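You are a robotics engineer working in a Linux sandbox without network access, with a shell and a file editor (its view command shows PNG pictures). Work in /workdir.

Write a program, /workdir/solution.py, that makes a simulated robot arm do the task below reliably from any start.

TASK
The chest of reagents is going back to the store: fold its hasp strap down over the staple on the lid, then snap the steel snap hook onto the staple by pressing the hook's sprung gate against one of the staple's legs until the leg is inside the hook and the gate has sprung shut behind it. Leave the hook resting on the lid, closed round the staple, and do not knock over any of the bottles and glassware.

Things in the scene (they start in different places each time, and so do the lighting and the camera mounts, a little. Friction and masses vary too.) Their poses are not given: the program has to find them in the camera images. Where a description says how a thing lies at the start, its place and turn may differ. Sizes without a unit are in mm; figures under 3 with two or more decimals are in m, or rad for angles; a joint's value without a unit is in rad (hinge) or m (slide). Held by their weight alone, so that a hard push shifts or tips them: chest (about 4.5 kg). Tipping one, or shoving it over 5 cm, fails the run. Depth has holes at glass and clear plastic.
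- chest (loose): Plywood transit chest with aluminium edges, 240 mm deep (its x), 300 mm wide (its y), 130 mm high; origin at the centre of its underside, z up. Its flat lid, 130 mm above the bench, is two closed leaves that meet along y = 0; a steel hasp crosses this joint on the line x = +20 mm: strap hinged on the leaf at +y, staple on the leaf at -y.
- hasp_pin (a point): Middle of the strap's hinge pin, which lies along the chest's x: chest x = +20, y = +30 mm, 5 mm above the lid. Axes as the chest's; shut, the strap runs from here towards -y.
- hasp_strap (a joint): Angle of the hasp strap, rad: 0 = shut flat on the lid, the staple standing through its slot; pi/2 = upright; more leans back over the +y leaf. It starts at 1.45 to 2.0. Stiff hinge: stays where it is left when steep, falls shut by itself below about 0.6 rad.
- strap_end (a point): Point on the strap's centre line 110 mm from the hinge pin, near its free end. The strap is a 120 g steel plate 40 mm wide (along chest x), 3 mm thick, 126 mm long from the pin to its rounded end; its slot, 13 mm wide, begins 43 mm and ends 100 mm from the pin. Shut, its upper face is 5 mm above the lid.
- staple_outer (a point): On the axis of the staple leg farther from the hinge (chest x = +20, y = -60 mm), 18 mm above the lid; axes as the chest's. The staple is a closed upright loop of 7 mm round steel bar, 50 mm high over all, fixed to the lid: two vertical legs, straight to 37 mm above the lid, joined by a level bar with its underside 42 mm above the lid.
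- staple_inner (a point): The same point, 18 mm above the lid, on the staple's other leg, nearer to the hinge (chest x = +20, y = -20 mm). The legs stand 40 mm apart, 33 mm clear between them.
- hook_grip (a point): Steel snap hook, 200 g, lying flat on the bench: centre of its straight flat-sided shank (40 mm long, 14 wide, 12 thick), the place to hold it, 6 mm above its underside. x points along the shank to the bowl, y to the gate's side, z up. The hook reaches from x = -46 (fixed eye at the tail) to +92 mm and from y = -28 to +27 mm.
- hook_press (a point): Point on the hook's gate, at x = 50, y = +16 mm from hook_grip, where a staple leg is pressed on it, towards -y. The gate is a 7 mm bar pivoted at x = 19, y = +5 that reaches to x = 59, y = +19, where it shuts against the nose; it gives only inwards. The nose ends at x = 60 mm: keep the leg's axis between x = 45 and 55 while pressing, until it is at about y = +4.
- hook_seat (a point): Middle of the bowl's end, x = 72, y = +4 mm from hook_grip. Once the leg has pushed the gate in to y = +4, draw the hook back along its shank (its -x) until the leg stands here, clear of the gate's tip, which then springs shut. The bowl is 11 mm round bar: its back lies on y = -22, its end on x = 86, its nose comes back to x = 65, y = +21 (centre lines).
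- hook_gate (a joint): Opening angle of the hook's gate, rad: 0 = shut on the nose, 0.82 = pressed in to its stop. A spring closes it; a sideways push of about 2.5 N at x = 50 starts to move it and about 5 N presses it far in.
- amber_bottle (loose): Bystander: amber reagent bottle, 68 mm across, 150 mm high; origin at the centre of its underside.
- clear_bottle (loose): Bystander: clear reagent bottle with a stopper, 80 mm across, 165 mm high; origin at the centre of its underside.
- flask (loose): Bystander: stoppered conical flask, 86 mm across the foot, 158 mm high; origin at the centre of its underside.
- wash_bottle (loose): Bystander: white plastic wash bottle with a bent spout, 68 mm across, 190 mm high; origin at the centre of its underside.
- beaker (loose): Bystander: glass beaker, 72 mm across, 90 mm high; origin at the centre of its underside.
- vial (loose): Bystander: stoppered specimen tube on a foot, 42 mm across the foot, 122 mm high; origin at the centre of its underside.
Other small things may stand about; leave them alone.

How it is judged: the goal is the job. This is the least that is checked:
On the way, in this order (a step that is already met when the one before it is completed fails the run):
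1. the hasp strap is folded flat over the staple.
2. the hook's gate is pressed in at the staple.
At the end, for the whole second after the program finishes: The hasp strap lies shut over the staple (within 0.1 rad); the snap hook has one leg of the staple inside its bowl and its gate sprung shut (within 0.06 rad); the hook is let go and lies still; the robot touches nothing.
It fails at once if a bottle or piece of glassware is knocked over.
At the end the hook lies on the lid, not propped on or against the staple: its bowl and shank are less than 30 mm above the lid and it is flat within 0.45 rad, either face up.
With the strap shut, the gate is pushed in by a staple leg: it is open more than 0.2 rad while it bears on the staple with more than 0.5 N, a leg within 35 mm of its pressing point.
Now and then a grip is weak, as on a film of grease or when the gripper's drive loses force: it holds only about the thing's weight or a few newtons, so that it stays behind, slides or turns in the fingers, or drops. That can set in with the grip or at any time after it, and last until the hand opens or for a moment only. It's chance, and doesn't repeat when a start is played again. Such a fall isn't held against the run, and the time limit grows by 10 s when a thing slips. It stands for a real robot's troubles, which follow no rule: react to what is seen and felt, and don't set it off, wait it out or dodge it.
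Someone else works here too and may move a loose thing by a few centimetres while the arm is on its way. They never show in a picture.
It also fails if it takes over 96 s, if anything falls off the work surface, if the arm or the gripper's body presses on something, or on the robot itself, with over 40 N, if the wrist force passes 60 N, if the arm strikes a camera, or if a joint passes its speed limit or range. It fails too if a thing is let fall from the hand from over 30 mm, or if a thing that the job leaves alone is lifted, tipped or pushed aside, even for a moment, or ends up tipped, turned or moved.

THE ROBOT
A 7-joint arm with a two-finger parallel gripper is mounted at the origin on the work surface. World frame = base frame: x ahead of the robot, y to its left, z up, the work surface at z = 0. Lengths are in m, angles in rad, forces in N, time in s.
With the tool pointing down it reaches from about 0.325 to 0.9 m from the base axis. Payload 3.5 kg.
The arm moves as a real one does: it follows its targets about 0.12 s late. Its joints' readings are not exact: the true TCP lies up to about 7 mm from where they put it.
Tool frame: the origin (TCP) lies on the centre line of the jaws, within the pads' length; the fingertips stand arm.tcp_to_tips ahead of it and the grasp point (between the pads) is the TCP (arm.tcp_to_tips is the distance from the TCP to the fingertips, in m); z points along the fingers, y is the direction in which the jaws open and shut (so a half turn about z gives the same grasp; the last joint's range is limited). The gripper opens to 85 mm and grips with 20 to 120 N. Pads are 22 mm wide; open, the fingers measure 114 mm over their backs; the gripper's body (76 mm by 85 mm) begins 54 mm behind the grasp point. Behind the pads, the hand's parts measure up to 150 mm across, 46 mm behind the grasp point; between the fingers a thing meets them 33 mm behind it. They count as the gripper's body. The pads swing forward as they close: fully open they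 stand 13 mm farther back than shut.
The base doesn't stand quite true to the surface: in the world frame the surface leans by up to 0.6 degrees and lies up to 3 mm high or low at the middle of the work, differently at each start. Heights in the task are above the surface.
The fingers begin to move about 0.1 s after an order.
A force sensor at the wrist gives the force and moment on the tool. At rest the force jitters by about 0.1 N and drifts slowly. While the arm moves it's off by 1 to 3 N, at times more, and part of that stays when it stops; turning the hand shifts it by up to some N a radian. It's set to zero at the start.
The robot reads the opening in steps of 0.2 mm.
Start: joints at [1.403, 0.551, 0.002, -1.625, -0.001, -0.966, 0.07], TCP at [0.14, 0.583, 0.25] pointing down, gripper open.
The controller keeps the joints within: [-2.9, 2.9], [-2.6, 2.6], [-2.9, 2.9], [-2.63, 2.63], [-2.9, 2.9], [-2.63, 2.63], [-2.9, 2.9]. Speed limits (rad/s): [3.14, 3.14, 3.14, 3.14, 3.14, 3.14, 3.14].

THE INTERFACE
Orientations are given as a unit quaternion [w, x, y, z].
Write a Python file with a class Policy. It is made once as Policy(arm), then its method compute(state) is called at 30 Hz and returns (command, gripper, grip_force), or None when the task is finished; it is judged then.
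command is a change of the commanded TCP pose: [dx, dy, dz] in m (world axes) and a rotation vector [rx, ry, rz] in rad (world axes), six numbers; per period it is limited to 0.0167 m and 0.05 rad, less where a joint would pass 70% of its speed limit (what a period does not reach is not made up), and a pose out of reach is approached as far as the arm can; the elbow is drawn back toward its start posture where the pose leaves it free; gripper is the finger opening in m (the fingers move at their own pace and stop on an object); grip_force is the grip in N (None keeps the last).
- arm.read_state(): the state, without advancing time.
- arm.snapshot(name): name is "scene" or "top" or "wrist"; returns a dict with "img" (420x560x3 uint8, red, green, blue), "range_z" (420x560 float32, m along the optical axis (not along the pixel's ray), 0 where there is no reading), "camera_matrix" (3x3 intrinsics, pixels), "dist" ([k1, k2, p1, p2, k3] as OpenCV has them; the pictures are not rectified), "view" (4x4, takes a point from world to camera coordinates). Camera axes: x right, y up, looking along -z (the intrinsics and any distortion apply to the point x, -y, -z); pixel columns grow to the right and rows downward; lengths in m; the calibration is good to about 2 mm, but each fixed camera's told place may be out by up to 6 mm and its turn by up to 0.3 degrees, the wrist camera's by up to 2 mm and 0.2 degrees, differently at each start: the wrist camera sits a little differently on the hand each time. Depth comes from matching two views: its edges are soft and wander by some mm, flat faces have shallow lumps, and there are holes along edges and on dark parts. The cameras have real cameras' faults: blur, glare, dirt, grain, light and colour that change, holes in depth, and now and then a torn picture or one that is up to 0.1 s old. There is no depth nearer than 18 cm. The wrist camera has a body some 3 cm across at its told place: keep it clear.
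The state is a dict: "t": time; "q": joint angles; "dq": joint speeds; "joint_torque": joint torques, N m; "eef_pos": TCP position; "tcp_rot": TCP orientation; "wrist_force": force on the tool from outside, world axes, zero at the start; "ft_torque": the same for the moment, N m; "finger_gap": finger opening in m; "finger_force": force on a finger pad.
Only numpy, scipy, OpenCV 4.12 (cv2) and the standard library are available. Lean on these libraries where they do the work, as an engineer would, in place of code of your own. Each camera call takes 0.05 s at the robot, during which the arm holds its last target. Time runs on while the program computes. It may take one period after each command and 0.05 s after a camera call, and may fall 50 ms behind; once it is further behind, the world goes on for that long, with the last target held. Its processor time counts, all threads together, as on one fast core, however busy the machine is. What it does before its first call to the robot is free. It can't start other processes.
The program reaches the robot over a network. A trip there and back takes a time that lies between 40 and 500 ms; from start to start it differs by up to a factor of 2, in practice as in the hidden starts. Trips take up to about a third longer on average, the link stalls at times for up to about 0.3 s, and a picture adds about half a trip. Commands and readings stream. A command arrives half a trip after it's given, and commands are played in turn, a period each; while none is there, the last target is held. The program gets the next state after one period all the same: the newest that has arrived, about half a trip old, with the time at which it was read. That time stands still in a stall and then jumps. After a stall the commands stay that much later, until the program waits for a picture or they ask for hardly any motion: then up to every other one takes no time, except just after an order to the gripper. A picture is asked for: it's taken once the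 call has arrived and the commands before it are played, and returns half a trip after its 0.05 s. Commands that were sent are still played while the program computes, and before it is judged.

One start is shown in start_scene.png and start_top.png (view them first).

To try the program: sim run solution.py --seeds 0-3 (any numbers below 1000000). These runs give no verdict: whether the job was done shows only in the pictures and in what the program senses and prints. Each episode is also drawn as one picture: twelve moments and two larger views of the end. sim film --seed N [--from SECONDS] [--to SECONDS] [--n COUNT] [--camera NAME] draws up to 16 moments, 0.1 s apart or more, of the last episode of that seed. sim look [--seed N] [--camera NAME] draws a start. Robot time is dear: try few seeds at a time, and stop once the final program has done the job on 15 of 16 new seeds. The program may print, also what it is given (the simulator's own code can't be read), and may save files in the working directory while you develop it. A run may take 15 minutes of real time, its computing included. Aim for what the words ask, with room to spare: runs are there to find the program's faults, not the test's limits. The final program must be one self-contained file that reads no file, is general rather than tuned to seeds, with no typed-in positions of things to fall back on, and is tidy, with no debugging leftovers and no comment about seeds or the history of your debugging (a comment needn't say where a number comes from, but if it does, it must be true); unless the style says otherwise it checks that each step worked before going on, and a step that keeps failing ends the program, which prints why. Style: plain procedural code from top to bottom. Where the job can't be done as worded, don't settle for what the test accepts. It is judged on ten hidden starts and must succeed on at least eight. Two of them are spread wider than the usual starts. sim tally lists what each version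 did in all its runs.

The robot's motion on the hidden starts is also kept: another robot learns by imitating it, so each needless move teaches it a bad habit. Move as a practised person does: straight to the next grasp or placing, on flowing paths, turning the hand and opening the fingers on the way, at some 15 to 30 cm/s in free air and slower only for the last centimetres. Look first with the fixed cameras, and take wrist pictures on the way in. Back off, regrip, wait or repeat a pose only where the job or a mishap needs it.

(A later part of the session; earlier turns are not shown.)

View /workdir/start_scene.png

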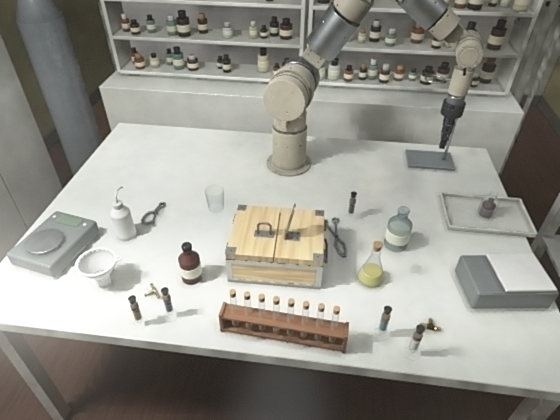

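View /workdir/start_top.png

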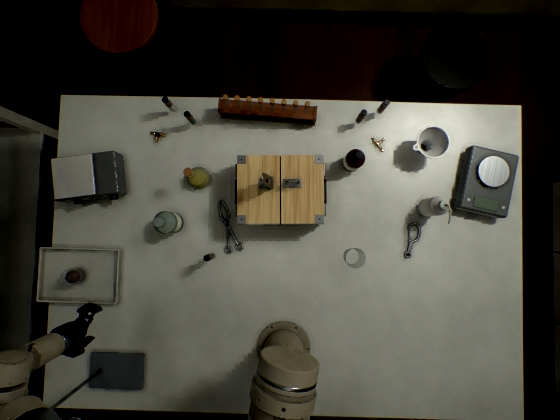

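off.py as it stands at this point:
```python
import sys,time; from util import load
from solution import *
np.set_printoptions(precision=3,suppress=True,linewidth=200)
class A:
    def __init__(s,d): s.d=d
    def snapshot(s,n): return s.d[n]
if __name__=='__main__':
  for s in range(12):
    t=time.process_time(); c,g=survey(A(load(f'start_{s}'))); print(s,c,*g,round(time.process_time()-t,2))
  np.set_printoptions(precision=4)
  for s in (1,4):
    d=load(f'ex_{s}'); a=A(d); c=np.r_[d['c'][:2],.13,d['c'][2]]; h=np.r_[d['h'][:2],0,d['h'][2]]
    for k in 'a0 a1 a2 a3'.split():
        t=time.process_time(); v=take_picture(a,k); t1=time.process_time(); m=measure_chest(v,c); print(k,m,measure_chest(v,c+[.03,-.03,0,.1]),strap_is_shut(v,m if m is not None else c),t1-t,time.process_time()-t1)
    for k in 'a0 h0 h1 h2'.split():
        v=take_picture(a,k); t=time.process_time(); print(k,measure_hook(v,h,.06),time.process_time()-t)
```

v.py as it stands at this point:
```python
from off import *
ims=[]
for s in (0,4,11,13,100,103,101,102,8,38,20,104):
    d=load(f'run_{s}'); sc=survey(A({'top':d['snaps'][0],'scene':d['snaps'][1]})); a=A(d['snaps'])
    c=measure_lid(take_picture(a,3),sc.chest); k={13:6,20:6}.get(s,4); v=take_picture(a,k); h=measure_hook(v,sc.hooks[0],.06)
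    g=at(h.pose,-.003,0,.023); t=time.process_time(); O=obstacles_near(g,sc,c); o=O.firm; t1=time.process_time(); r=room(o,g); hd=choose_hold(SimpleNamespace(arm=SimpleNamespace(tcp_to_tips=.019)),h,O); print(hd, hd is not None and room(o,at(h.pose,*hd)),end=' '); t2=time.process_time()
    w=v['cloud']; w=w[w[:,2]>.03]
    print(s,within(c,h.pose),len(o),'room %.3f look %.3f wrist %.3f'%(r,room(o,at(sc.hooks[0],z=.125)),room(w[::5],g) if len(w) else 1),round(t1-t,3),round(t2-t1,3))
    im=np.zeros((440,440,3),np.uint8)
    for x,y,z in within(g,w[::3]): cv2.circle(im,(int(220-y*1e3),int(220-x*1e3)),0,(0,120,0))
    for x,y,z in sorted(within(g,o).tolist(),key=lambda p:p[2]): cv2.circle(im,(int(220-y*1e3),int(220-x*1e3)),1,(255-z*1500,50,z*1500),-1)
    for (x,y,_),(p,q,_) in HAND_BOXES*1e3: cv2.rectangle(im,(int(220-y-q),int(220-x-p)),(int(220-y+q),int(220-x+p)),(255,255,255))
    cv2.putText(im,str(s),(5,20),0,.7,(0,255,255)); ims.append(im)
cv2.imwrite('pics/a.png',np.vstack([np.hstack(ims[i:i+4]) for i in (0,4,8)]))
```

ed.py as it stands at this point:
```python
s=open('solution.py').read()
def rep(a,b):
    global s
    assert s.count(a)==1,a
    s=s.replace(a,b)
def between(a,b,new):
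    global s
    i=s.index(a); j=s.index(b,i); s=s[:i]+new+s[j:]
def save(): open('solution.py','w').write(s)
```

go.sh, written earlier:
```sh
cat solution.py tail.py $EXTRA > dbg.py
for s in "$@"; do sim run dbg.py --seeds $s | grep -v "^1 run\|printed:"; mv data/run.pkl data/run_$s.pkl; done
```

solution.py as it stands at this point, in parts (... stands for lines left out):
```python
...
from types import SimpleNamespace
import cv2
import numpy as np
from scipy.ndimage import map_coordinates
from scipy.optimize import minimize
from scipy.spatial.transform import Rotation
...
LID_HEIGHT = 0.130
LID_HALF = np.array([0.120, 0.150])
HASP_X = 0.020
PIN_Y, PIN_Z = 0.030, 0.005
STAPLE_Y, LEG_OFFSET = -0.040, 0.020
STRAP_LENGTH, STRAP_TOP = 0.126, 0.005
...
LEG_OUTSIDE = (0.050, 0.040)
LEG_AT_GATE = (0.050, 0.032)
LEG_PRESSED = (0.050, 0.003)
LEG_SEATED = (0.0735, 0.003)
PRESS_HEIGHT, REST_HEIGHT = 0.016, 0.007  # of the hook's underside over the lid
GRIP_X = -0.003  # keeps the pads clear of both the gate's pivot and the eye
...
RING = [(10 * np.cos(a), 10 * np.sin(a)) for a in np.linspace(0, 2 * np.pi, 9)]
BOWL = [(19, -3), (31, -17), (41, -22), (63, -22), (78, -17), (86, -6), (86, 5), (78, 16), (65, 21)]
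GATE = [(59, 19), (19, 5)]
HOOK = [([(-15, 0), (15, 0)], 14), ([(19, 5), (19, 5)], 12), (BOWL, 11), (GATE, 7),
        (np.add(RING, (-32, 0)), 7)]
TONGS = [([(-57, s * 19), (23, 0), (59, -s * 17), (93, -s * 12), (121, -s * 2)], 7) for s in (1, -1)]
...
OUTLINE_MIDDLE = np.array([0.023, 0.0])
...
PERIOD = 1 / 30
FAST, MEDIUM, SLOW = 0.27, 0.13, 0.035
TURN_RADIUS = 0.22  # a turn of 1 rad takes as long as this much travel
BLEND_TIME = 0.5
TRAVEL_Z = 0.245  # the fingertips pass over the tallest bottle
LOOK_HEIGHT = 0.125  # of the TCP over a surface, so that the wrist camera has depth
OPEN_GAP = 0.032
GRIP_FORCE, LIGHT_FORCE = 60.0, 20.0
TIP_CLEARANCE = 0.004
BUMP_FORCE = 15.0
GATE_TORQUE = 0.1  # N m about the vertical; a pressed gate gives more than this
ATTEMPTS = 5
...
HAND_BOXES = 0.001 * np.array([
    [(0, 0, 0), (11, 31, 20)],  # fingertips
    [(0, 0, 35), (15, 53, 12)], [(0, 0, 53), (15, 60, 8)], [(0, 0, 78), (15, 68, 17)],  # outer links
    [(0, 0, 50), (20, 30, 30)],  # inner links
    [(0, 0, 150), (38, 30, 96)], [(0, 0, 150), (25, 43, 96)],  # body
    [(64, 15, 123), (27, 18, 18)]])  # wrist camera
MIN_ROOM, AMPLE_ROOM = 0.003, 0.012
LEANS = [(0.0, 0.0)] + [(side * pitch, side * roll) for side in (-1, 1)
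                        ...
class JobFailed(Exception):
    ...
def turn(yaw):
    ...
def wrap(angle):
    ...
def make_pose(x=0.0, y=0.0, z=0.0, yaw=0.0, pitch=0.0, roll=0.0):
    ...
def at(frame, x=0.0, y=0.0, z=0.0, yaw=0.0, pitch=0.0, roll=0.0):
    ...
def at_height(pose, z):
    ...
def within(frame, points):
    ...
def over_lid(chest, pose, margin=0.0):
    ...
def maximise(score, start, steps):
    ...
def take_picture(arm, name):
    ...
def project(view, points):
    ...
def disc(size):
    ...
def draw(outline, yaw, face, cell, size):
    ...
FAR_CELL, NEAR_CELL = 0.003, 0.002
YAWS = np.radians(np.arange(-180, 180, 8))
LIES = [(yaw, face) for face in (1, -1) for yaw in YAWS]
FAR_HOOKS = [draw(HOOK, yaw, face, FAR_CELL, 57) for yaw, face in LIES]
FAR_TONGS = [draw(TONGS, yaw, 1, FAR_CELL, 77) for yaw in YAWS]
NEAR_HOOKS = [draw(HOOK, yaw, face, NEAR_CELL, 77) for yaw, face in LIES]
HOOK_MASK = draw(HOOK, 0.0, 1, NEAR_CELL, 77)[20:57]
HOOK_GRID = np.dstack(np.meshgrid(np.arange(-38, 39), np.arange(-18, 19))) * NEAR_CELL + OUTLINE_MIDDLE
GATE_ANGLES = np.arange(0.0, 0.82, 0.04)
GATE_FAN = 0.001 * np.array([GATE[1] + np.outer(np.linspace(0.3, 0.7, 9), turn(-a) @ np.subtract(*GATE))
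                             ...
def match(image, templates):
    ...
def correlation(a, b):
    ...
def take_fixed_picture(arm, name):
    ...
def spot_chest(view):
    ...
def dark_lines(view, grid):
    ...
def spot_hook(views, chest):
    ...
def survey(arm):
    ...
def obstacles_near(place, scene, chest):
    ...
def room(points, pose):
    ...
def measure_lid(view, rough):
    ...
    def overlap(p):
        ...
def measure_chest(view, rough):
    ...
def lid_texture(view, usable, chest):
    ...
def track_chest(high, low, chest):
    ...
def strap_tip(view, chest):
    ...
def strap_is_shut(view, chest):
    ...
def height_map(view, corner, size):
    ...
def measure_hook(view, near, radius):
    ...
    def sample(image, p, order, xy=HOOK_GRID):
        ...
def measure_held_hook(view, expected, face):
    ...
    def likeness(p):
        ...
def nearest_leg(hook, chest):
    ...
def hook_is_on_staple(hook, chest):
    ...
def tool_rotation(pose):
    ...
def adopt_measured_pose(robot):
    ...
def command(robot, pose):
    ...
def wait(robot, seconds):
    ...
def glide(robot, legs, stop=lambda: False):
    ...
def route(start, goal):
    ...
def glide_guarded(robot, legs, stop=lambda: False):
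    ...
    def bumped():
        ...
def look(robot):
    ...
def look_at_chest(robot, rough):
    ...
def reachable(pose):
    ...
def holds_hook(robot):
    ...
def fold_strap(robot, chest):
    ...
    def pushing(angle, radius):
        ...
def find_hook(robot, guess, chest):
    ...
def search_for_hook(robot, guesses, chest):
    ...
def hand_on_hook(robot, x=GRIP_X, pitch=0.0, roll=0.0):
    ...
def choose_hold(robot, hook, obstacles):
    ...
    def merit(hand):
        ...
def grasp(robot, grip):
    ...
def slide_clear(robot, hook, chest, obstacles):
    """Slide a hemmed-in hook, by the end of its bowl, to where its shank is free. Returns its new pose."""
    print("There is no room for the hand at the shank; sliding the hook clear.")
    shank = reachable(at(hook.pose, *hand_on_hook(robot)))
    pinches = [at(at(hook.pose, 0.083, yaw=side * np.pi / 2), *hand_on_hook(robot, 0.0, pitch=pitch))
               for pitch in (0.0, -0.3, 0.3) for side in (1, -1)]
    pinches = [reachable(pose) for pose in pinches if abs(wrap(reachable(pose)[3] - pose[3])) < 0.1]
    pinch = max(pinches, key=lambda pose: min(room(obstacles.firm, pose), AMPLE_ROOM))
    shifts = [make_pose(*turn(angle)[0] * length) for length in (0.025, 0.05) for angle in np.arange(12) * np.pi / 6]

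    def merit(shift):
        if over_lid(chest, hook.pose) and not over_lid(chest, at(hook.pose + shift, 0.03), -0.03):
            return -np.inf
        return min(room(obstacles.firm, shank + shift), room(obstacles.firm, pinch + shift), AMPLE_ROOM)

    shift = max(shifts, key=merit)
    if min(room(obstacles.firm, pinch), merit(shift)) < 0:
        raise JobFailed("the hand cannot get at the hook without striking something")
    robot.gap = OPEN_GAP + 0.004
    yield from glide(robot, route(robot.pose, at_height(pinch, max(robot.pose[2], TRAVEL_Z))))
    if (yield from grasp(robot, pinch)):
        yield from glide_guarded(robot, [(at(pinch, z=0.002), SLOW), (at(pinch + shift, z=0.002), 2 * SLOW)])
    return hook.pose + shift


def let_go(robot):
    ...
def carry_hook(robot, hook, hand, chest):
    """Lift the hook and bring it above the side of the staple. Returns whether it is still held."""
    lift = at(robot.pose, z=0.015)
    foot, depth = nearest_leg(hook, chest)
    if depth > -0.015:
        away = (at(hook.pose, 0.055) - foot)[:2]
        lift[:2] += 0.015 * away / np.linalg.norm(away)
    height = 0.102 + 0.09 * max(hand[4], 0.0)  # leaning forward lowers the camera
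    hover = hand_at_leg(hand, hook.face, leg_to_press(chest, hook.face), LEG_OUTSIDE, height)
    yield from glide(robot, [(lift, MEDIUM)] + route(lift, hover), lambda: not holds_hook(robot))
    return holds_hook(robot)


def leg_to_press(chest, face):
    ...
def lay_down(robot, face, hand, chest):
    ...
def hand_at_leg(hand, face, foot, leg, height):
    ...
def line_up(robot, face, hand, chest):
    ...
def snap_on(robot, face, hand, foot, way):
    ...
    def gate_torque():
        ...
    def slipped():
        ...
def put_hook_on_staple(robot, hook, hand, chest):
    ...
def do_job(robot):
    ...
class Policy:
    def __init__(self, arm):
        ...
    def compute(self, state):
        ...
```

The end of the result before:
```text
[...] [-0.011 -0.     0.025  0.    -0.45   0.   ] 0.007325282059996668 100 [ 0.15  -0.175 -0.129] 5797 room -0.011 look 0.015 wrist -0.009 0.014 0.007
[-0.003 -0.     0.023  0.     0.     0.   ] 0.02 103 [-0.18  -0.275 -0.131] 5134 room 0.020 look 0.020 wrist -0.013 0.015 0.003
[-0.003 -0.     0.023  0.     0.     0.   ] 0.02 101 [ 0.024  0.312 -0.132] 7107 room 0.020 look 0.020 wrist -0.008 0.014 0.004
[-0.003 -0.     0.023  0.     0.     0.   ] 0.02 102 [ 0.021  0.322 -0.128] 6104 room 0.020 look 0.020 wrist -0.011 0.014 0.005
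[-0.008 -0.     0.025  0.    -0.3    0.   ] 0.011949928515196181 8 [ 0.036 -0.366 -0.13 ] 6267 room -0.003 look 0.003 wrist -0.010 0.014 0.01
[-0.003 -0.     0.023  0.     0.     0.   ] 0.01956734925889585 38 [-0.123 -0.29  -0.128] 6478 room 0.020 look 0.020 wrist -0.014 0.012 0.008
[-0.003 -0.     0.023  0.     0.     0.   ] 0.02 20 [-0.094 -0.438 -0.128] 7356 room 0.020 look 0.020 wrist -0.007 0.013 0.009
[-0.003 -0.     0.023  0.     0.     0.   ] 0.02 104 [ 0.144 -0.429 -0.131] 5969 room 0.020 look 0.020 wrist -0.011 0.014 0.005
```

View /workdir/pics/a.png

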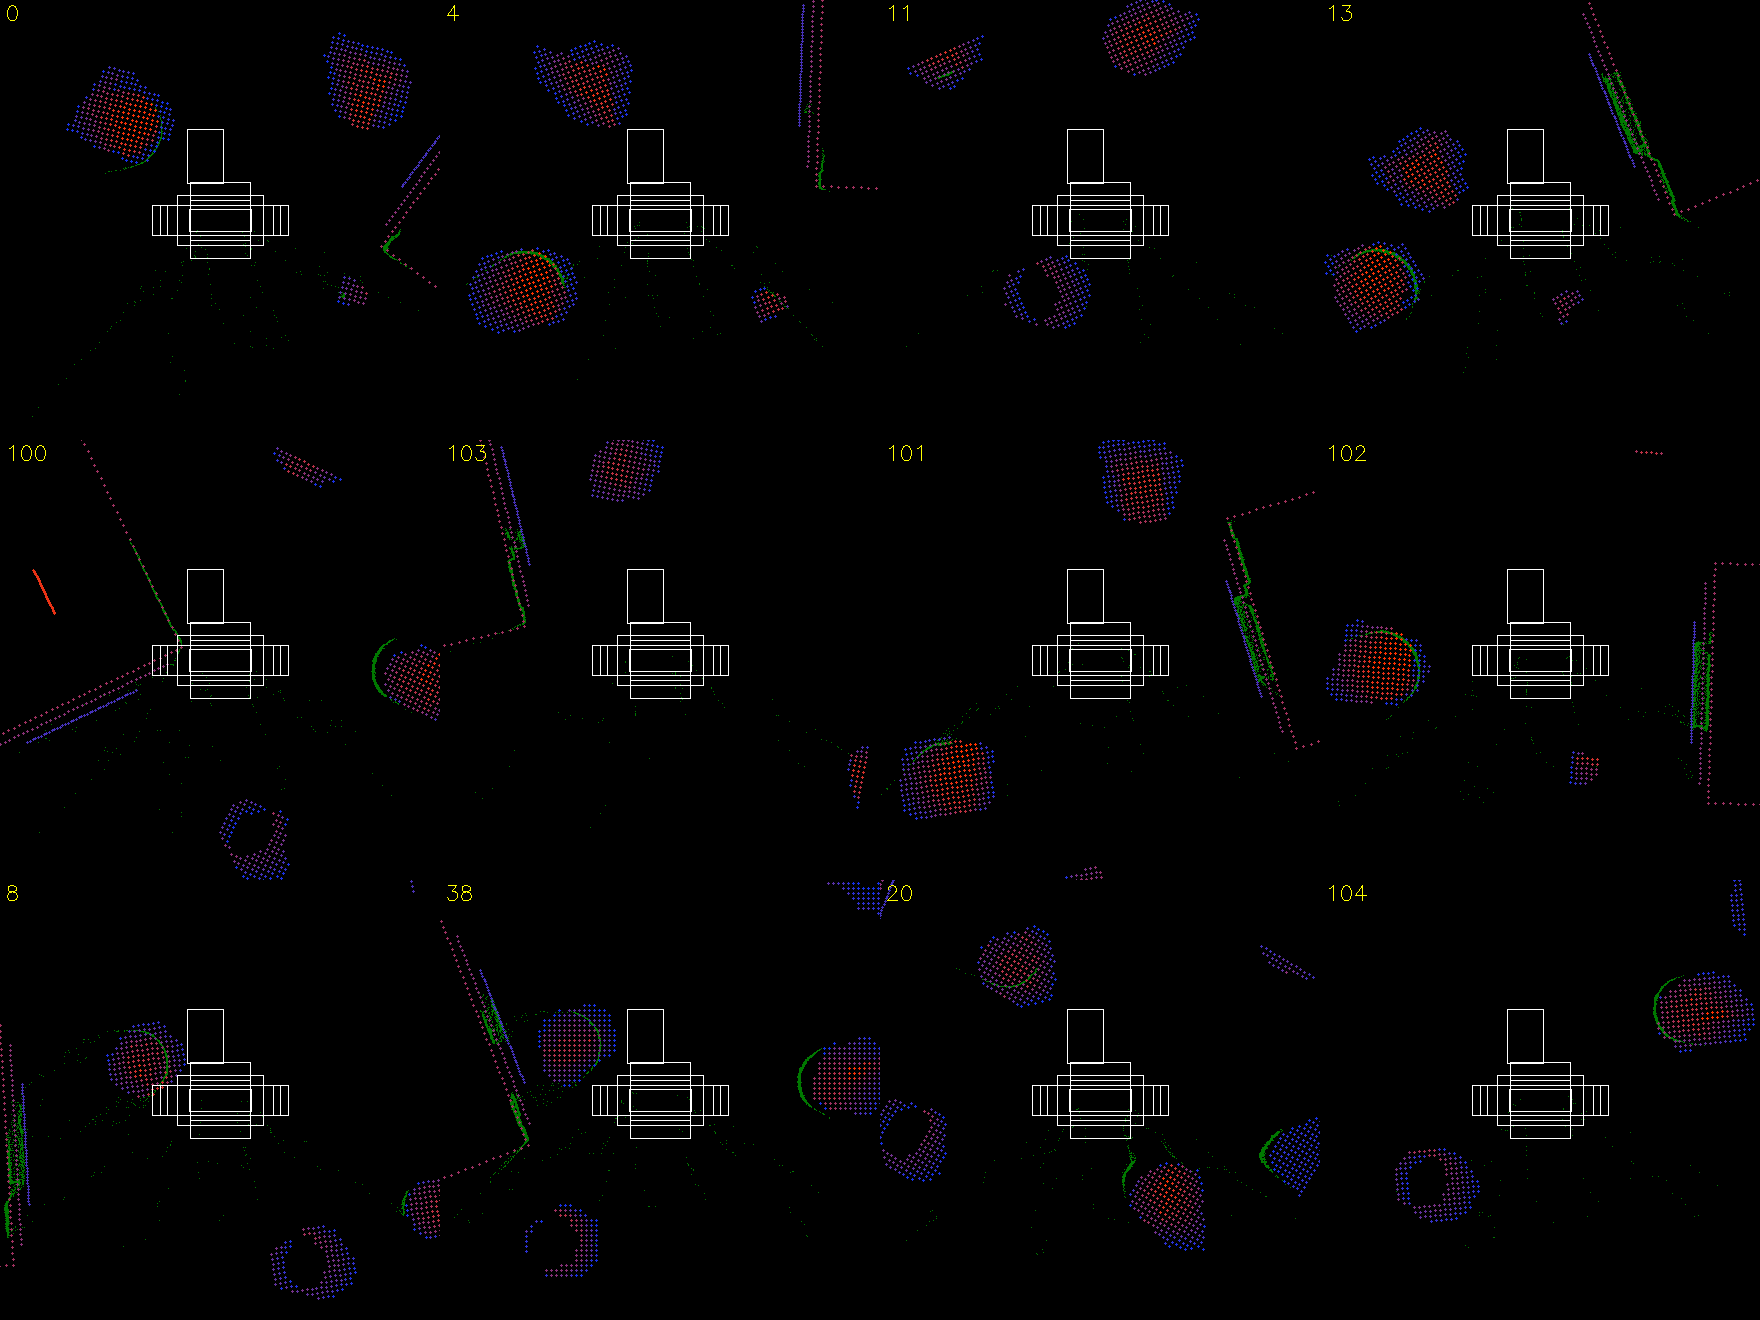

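```bash
cd /workdir; bash go.sh 105 100 8 11
```

```text
seed 105: ran (11.49 s, 1.2 s of it while the program computed)
  peaks (forces smoothed over 0.04 s; joint_speed as a share of its limit): {'wrist_N': 1.77, 'joint_speed': 0.2}; upsets: ['chest was moved 29 mm at 6.7 s']
    9.5 #4 measure_hook namespace(pose=array([0.5295, 0.2872, 0.0006, 0.0533, 0.    , 0.    ]), face=1, gate=np.float64(0.0)) | [0.5295 0.2872 0.0533] 0.96 51ms
    9.5 #4 choose_hold None | 11ms
    There is no room for the hand at the shank; sliding the hook clear.
    Stopped: the hand cannot get at the hook without striking something.
seed 105 drawn, picture: /workdir/pics/film_31_105.png
seed 100: ran (23.22 s, 1.37 s of it while the program computed)
  peaks (forces smoothed over 0.04 s; joint_speed as a share of its limit): {'wrist_N': 7.44, 'joint_speed': 0.7}
    10.3 #4 measure_hook namespace(pose=array([ 0.4831, -0.2558, -0.0005,  0.4461,  0.    ,  0.    ]), face=1, gate=np.float64(0.0)) | [ 0.4831 -0.2558  0.4461] 0.97 47ms
    10.3 #4 choose_hold [-0.0113 -0.      0.0252  0.     -0.45    0.    ] | 7ms
    15.3 #5 measure_chest [ 0.4739 -0.0278  0.1288 -0.6823  0.      0.    ] | [ 0.4737 -0.0259 -0.6823] 94.13 19ms
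    15.3 #5 measure_held_hook [ 0.3942 -0.0962  0.2297 -0.5862  0.0064  0.0064] | [-0.0031  0.0005 -0.0324] 0.98 19ms
    track 0.6508373 (50, 49) 0.0
    21.4 #7 measure_hook namespace(pose=array([ 0.3935, -0.0435,  0.1302, -0.6941,  0.    ,  0.    ]), face=1, gate=np.float64(0.0)) | [ 0.3935 -0.0435 -0.6941] 0.95 50ms
    21.4 #7 measure_chest [ 0.4748 -0.0261  0.1287 -0.6734  0.      0.    ] | [ 0.4751 -0.0269 -0.6734] 98.64 20ms
    Done: the strap is shut and the hook is closed round the staple.
seed 100 drawn, picture: /workdir/pics/film_32_100.png
seed 8: ran (23.42 s, 1.31 s of it while the program computed)
  peaks (forces smoothed over 0.04 s; joint_speed as a share of its limit): {'wrist_N': 8.1, 'joint_speed': 0.57}; upsets: ['chest was moved 16 mm at 16.4 s']
    9.5 #4 measure_hook namespace(pose=array([ 0.5934, -0.2564, -0.0029, -0.1369,  0.    ,  0.    ]), face=1, gate=np.float64(0.0)) | [ 0.5934 -0.2564 -0.1369] 0.97 47ms
    9.5 #4 choose_hold [-0.0113 -0.      0.0252  0.     -0.45    0.    ] | 7ms
    14.9 #5 measure_chest [ 0.5866  0.1097  0.1271 -0.0836  0.      0.    ] | [ 0.5861  0.1114 -0.0836] 94.08 18ms
    14.9 #5 measure_held_hook [ 0.5462  0.0132  0.2325 -0.0837  0.0009  0.0015] | [-0.0016 -0.0001 -0.0583] 0.98 19ms
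    track 0.5335004 (58, 63) 0.0
    21.5 #7 measure_hook namespace(pose=array([ 0.5384,  0.0658,  0.1282, -0.1008,  0.    ,  0.    ]), face=1, gate=np.float64(0.0)) | [ 0.5384  0.0658 -0.1008] 0.95 51ms
    21.5 #7 measure_chest [ 0.5955  0.1238  0.1265 -0.0846  0.      0.    ] | [ 0.5958  0.124  -0.0846] 99.42 24ms
    Done: the strap is shut and the hook is closed round the staple.
seed 8 drawn, picture: /workdir/pics/film_33_8.png
seed 11: ran (23.45 s, 1.34 s of it while the program computed)
  peaks (forces smoothed over 0.04 s; joint_speed as a share of its limit): {'wrist_N': 6.19, 'joint_speed': 0.17}
    10.3 #4 measure_hook namespace(pose=array([ 0.3708, -0.4209, -0.0052, -0.4101,  0.    ,  0.    ]), face=1, gate=np.float64(0.0)) | [ 0.3708 -0.4209 -0.4101] 0.96 49ms
    10.3 #4 choose_hold [-0.0006 -0.      0.0241  0.      0.15    0.    ] | 4ms
    15.6 #5 measure_chest [0.52   0.1017 0.1242 0.0574 0.     0.    ] | [0.5192 0.101  0.0574] 92.14 23ms
    15.6 #5 measure_held_hook [ 0.4949 -0.0014  0.2418  0.0584  0.0016 -0.0002] | [ 0.0002 -0.0005 -0.0517] 0.97 23ms
    track 0.519382 (49, 49) 0.0
    21.6 #7 measure_hook namespace(pose=array([0.4686, 0.0343, 0.1246, 0.0588, 0.    , 0.    ]), face=1, gate=np.float64(0.0)) | [0.4686 0.0343 0.0588] 0.96 53ms
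    21.6 #7 measure_chest [0.5187 0.101  0.124  0.0592 0.     0.    ] | [0.5192 0.1014 0.0592] 99.38 19ms
    Done: the strap is shut and the hook is closed round the staple.
seed 11 drawn, picture: /workdir/pics/film_34_11.png
```

```bash
cd /workdir; cat > v2.py <<'E'
from off import *
for s in (100,8):
    L=np.array(load(f'run_{s}')['log']); print(s); print(np.c_[L[:,0],np.hypot(L[:,5],L[:,6]),L[:,7],L[:,17:24]][270::14].round(2))
R=[]
for s in (0,4,101,102,103,104,106,38):
    L=np.array(load(f'run_{s}')['log']); R.append(np.c_[np.hypot(L[:,5],L[:,6]),L[:,7],-L[:,22]])
R=np.vstack(R); X=np.c_[R[:,:2],np.ones(len(R))]; c=np.linalg.lstsq(X,R[:,2],rcond=None)[0]; print(c,np.std(X@c-R[:,2]),abs(X@c-R[:,2]).max(),R.min(0),R.max(0))
E
python3 v2.py; sed -i 's/for s in (0,4,11.*/for s in (105,)*12:/' v.py; sed -i "s/np.vstack(\[np.hstack(ims.*/cv2.resize(ims[0],None,fx=2,fy=2))/" v.py; python3 v.py | head -1
```

View /workdir/pics/a.png

```text
100
[[11.32  0.54  0.12 -0.67  0.59  0.19 -2.    0.16 -0.45 -1.13]
 [11.78  0.54  0.06 -1.06  0.69  0.53 -2.15  0.41 -0.18 -1.51]
 [12.23  0.54  0.03 -1.06  0.76  0.53 -2.15  0.42 -0.11 -1.54]
 [12.71  0.54  0.02 -1.06  0.77  0.53 -2.15  0.42 -0.11 -1.55]
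 [13.18  0.54  0.03 -1.06  0.76  0.53 -2.15  0.43 -0.12 -1.55]
 [13.65  0.54  0.13 -1.03  0.53  0.49 -2.13  0.45 -0.35 -1.48]
 [14.09  0.53  0.24 -0.97  0.32  0.4  -2.07  0.47 -0.56 -1.36]
 [14.56  0.48  0.25 -0.67  0.19  0.22 -2.25  0.5  -0.35 -0.93]
 [15.04  0.42  0.25  0.2   0.25 -0.4  -2.32  0.17 -0.16  0.02]
 [15.91  0.4   0.25  0.73  0.43 -0.78 -2.29  0.23 -0.18  0.42]
 [16.36  0.4   0.23  0.73  0.48 -0.75 -2.32  0.27 -0.11  0.47]
 [16.82  0.39  0.17  0.59  0.6  -0.57 -2.4   0.33  0.08  0.5 ]
 [17.64  0.39  0.17  0.58  0.6  -0.55 -2.4   0.33  0.1   0.5 ]
 [18.12  0.39  0.17  0.61  0.61 -0.56 -2.38  0.35  0.08  0.52]
 [18.58  0.4   0.17  0.66  0.63 -0.59 -2.35  0.36  0.05  0.55]
 [19.03  0.4   0.17  0.71  0.64 -0.6  -2.35  0.36  0.04  0.58]
 [19.52  0.39  0.17  0.75  0.65 -0.61 -2.37  0.37  0.05  0.6 ]
 [19.98  0.39  0.16  0.74  0.66 -0.58 -2.38  0.37  0.08  0.61]
 [20.45  0.39  0.16  0.74  0.66 -0.58 -2.38  0.36  0.08  0.62]
 [20.91  0.38  0.22  0.88  0.55 -0.77 -2.29  0.29 -0.19  0.64]
 [21.38  0.39  0.25  0.43  0.39 -0.53 -2.04  0.26 -0.76  0.44]]
8
[[11.35  0.64  0.06 -0.56  0.73  0.2  -2.02  0.25  0.03 -0.54]
 [11.85  0.64  0.03 -0.57  0.8   0.22 -2.03  0.24  0.11 -0.55]
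 [12.32  0.64  0.02 -0.57  0.81  0.22 -2.03  0.23  0.12 -0.54]
 [12.79  0.64  0.02 -0.57  0.81  0.22 -2.03  0.22  0.12 -0.54]
 [13.25  0.63  0.07 -0.55  0.72  0.2  -2.03  0.22  0.03 -0.51]
 [13.72  0.63  0.2  -0.5   0.5   0.13 -1.97  0.21 -0.25 -0.46]
 [14.18  0.6   0.25 -0.29  0.38  0.02 -2.    0.19 -0.31 -0.32]
 [14.65  0.55  0.25  0.14  0.37 -0.19 -2.08  0.14 -0.25 -0.05]
 [15.61  0.54  0.25  0.43  0.4  -0.33 -2.09  0.11 -0.24  0.13]
 [16.07  0.54  0.21  0.37  0.47 -0.27 -2.13  0.14 -0.12  0.1 ]
 [16.54  0.54  0.16  0.32  0.55 -0.21 -2.18  0.18  0.01  0.07]
 [17.35  0.54  0.16  0.32  0.55 -0.21 -2.18  0.19  0.01  0.06]
 [17.82  0.55  0.16  0.36  0.56 -0.23 -2.15  0.21 -0.01  0.07]
 [18.28  0.55  0.16  0.41  0.57 -0.25 -2.13  0.22 -0.02  0.09]
 [18.75  0.55  0.16  0.46  0.59 -0.28 -2.11  0.24 -0.03  0.11]
 [19.18  0.55  0.16  0.5   0.59 -0.3  -2.13  0.24 -0.03  0.13]
 [19.69  0.53  0.16  0.51  0.58 -0.3  -2.16  0.25  0.    0.13]
 [20.15  0.53  0.16  0.51  0.59 -0.29 -2.17  0.25  0.02  0.13]
 [20.52  0.53  0.16  0.51  0.59 -0.29 -2.17  0.25  0.02  0.13]
 [21.08  0.53  0.21  0.58  0.51 -0.38 -2.1   0.21 -0.17  0.16]]
[ 1.213  2.118 -0.279] 0.028725168748794095 0.13656504340767198 [0.254 0.018 0.041] [0.694 0.302 1.159]
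None False 105 [-0.02   0.207 -0.13 ] 6898 room -0.013 look 0.012 wrist -0.017 0.021 0.014
```

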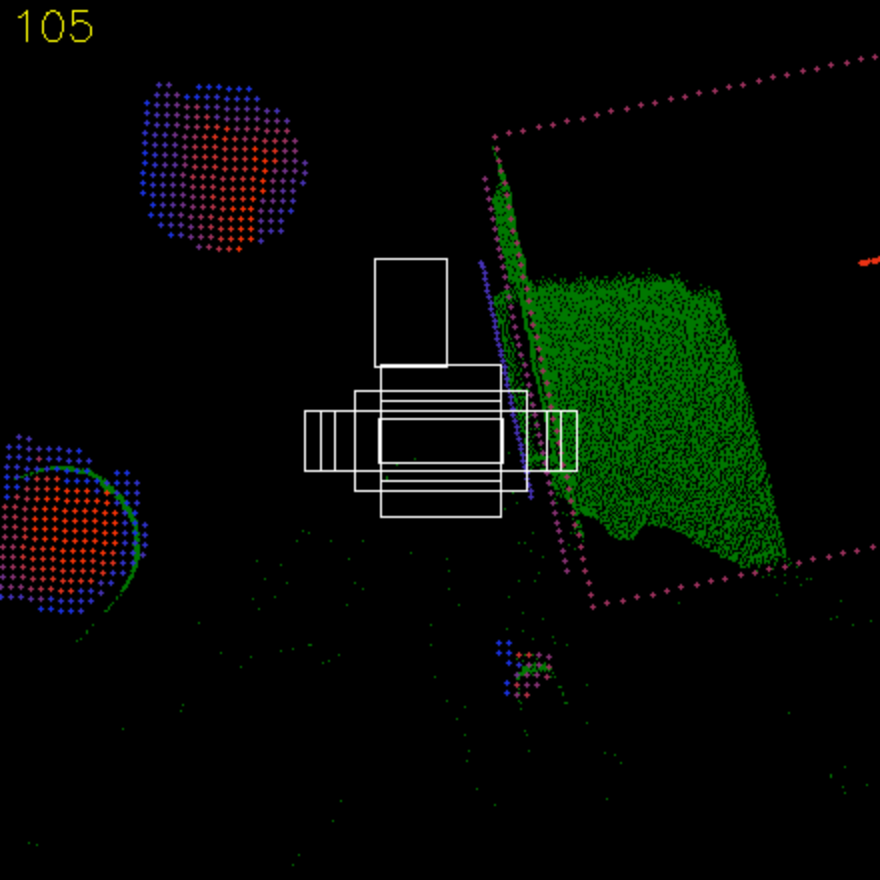

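```bash
cd /workdir; cat > v2.py <<'E'
from off import *
d=load('run_105'); sc=survey(A({'top':d['snaps'][0],'scene':d['snaps'][1]})); a=A(d['snaps'])
c=measure_lid(take_picture(a,3),sc.chest); v=take_picture(a,4); h=measure_hook(v,sc.hooks[0],.06); O=obstacles_near(h.pose,sc,c); r=SimpleNamespace(arm=SimpleNamespace(tcp_to_tips=.019))
for p,q in LEANS+[(0,-.25),(0,-.3)]: print(p,q,round(room(O.firm,at(h.pose,*hand_on_hook(r,pitch=p,roll=q))),4))
for p in (0,-.3,.3,-.45,.45):
  for side in (1,-1): print('pinch',p,side,round(room(O.firm,at(at(h.pose,.083,yaw=side*np.pi/2),*hand_on_hook(r,0.,pitch=p))),4))
pin=at(at(h.pose,.083,yaw=-np.pi/2),*hand_on_hook(r,0.,pitch=-.3)); sh=at(h.pose,*hand_on_hook(r))
for l in (.025,.05):
  for an in np.arange(1,7)*np.pi/6: s=make_pose(l*np.cos(an),l*np.sin(an)); print(l,round(an,1),round(room(O.firm,sh+s),4),round(room(O.firm,pin+s),4))
E
python3 v2.py
```

```text
0.0 0.0 -0.0131
-0.15 0 -0.013
-0.3 0 -0.0126
-0.45 0 -0.0097
0 -0.1 -0.0097
0 -0.18 -0.0053
0.15 0 -0.014
0.3 0 -0.0144
0.45 0 -0.0149
0 0.1 -0.0131
0 0.18 -0.0147
0 -0.25 -0.0023
0 -0.3 -0.0006
pinch 0 1 -0.0103
pinch 0 -1 -0.0103
pinch -0.3 1 -0.0298
pinch -0.3 -1 -0.0016
pinch 0.3 1 -0.0016
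pinch 0.3 -1 -0.0298
pinch -0.45 1 -0.029
pinch -0.45 -1 -0.0225
pinch 0.45 1 -0.0225
pinch 0.45 -1 -0.029
0.025 0.5 -0.0115 -0.0154
0.025 1.0 -0.0019 -0.0213
0.025 1.6 0.0013 -0.0196
0.025 2.1 0.0011 -0.0112
0.025 2.6 -0.002 -0.0016
0.025 3.1 -0.0115 0.0038
0.05 0.5 -0.0064 -0.0277
0.05 1.0 0.0124 -0.0299
0.05 1.6 0.013 -0.0252
0.05 2.1 0.02 -0.0129
0.05 2.6 0.0124 0.0064
0.05 3.1 -0.0061 0.02
```

```bash
cd /workdir; python3 - <<'E'
from ed import *
between("    pinches = [at(","    pinches = [reach",'''    pinches = [at(at(hook.pose, 0.064, yaw=side * np.pi / 2 + skew), *hand_on_hook(robot, 0.0, pitch))
               + make_pose(*turn(hook.pose[3] + skew) @ (0.019, 0))
               for pitch in (0, -0.1, 0.1, -0.2, 0.2, -0.3, 0.3) for skew in (0, -0.25, 0.25) for side in (1, -1)]
''')
between("    pinches = [at(","    pinches = [reach",'''    rim = [at(at(hook.pose, 0.064, yaw=angle), 0.019) for angle in (0, -0.25, 0.25)]
    pinches = [at(at(spot, yaw=side * np.pi / 2), *hand_on_hook(robot, 0.0, pitch))
               for pitch in (0, -0.1, 0.1, -0.2, 0.2, -0.3, 0.3) for spot in rim for side in (1, -1)]
''')
rep("    yield from glide(robot, [(lift, MEDIUM)] + route(lift, hover), lambda: not holds_hook(robot))",
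"""    speed = FAST if hand[4] > -0.2 else 0.17  # leaning back straightens the wrist, so the joints turn faster
    legs = [(lift, MEDIUM)] + [(pose, speed) for pose, _ in route(lift, hover)]
    yield from glide(robot, legs, lambda: not holds_hook(robot))""")
save()
E
bash go.sh 105 100
```

```text
seed 105: ran (44.29 s, 1.88 s of it while the program computed)
  peaks (forces smoothed over 0.04 s; joint_speed as a share of its limit): {'wrist_N': 7.74, 'joint_speed': 0.38}; upsets: ['chest was moved 29 mm at 6.7 s']
    9.5 #4 measure_hook namespace(pose=array([0.5293, 0.2872, 0.0006, 0.0516, 0.    , 0.    ]), face=1, gate=np.float64(0.0)) | [0.5293 0.2872 0.0516] 0.97 63ms
    9.5 #4 choose_hold None | 15ms
    There is no room for the hand at the shank; sliding the hook clear.
    19.9 #5 measure_hook namespace(pose=array([ 0.4834,  0.3162,  0.0007, -0.0189,  0.    ,  0.    ]), face=1, gate=np.float64(0.0)) | [ 0.4834  0.3162 -0.0189] 0.96 57ms
    19.9 #5 choose_hold [-0.003 -0.     0.023  0.     0.     0.   ] | 11ms
    25.3 #6 measure_chest [0.6041 0.0919 0.1303 0.2685 0.     0.    ] | [0.6037 0.0926 0.2685] 95.08 24ms
    25.3 #6 measure_held_hook None | [-0.0009 -0.0012  0.1941] 0.98 27ms
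    26.0 #7 measure_chest [0.6043 0.0918 0.1303 0.2649 0.     0.    ] | [0.6029 0.0925 0.2649] 95.16 23ms
    26.0 #7 measure_held_hook None | [-0.0007 -0.0012  0.2016] 0.98 23ms
    The hook has shifted in the fingers.
    31.8 #8 measure_hook namespace(pose=array([ 0.5485,  0.0568,  0.1306, -1.3017,  0.    ,  0.    ]), face=1, gate=np.float64(0.0)) | [ 0.5485  0.0568 -1.3017] 0.96 53ms
    31.8 #8 measure_chest [0.5991 0.0916 0.1296 0.2651 0.     0.    ] | [0.5995 0.0916 0.2651] 97.87 28ms
    31.8 #8 choose_hold [-0.003 -0.     0.023  0.     0.     0.   ] | 7ms
    36.5 #9 measure_chest [0.604  0.092  0.1306 0.2662 0.     0.    ] | [0.6036 0.0926 0.2662] 94.99 23ms
    36.5 #9 measure_held_hook [ 0.596  -0.0147  0.2239  0.265  -0.0001  0.0003] | [-0.0006 -0.0018  0.1423] 0.98 23ms
    track 0.60094005 (50, 49) 0.0
    42.3 #11 measure_hook namespace(pose=array([0.5686, 0.0165, 0.1316, 0.2697, 0.    , 0.    ]), face=1, gate=np.float64(0.0)) | [0.5686 0.0165 0.2697] 0.94 63ms
    42.3 #11 measure_chest [0.6029 0.093  0.1302 0.2672 0.     0.    ] | [0.6034 0.0937 0.2672] 98.31 20ms
    Done: the strap is shut and the hook is closed round the staple.
seed 105 drawn, picture: /workdir/pics/film_35_105.png
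seed 100: ran (24.26 s, 1.31 s of it while the program computed)
  peaks (forces smoothed over 0.04 s; joint_speed as a share of its limit): {'wrist_N': 7.63, 'joint_speed': 0.57}
    10.2 #4 measure_hook namespace(pose=array([ 0.483 , -0.2556, -0.0004,  0.4456,  0.    ,  0.    ]), face=1, gate=np.float64(0.0)) | [ 0.483  -0.2556  0.4456] 0.96 65ms
    10.2 #4 choose_hold [-0.0113 -0.      0.0252  0.     -0.45    0.    ] | 8ms
    16.4 #5 measure_chest [ 0.4732 -0.0278  0.1285 -0.6824  0.      0.    ] | [ 0.4732 -0.0266 -0.6824] 93.59 22ms
    16.4 #5 measure_held_hook [ 0.3875 -0.083   0.2316 -0.6795  0.0016  0.003 ] | [-0.0019  0.0005 -0.027 ] 0.97 23ms
    track 0.65139055 (50, 49) 0.0
    22.5 #7 measure_hook namespace(pose=array([ 0.3922, -0.0427,  0.1303, -0.7017,  0.    ,  0.    ]), face=1, gate=np.float64(0.0)) | [ 0.3922 -0.0427 -0.7017] 0.95 61ms
    22.5 #7 measure_chest [ 0.4746 -0.0263  0.1287 -0.6736  0.      0.    ] | [ 0.4756 -0.0267 -0.6736] 98.68 27ms
    Done: the strap is shut and the hook is closed round the staple.
seed 100 drawn, picture: /workdir/pics/film_36_100.png
```

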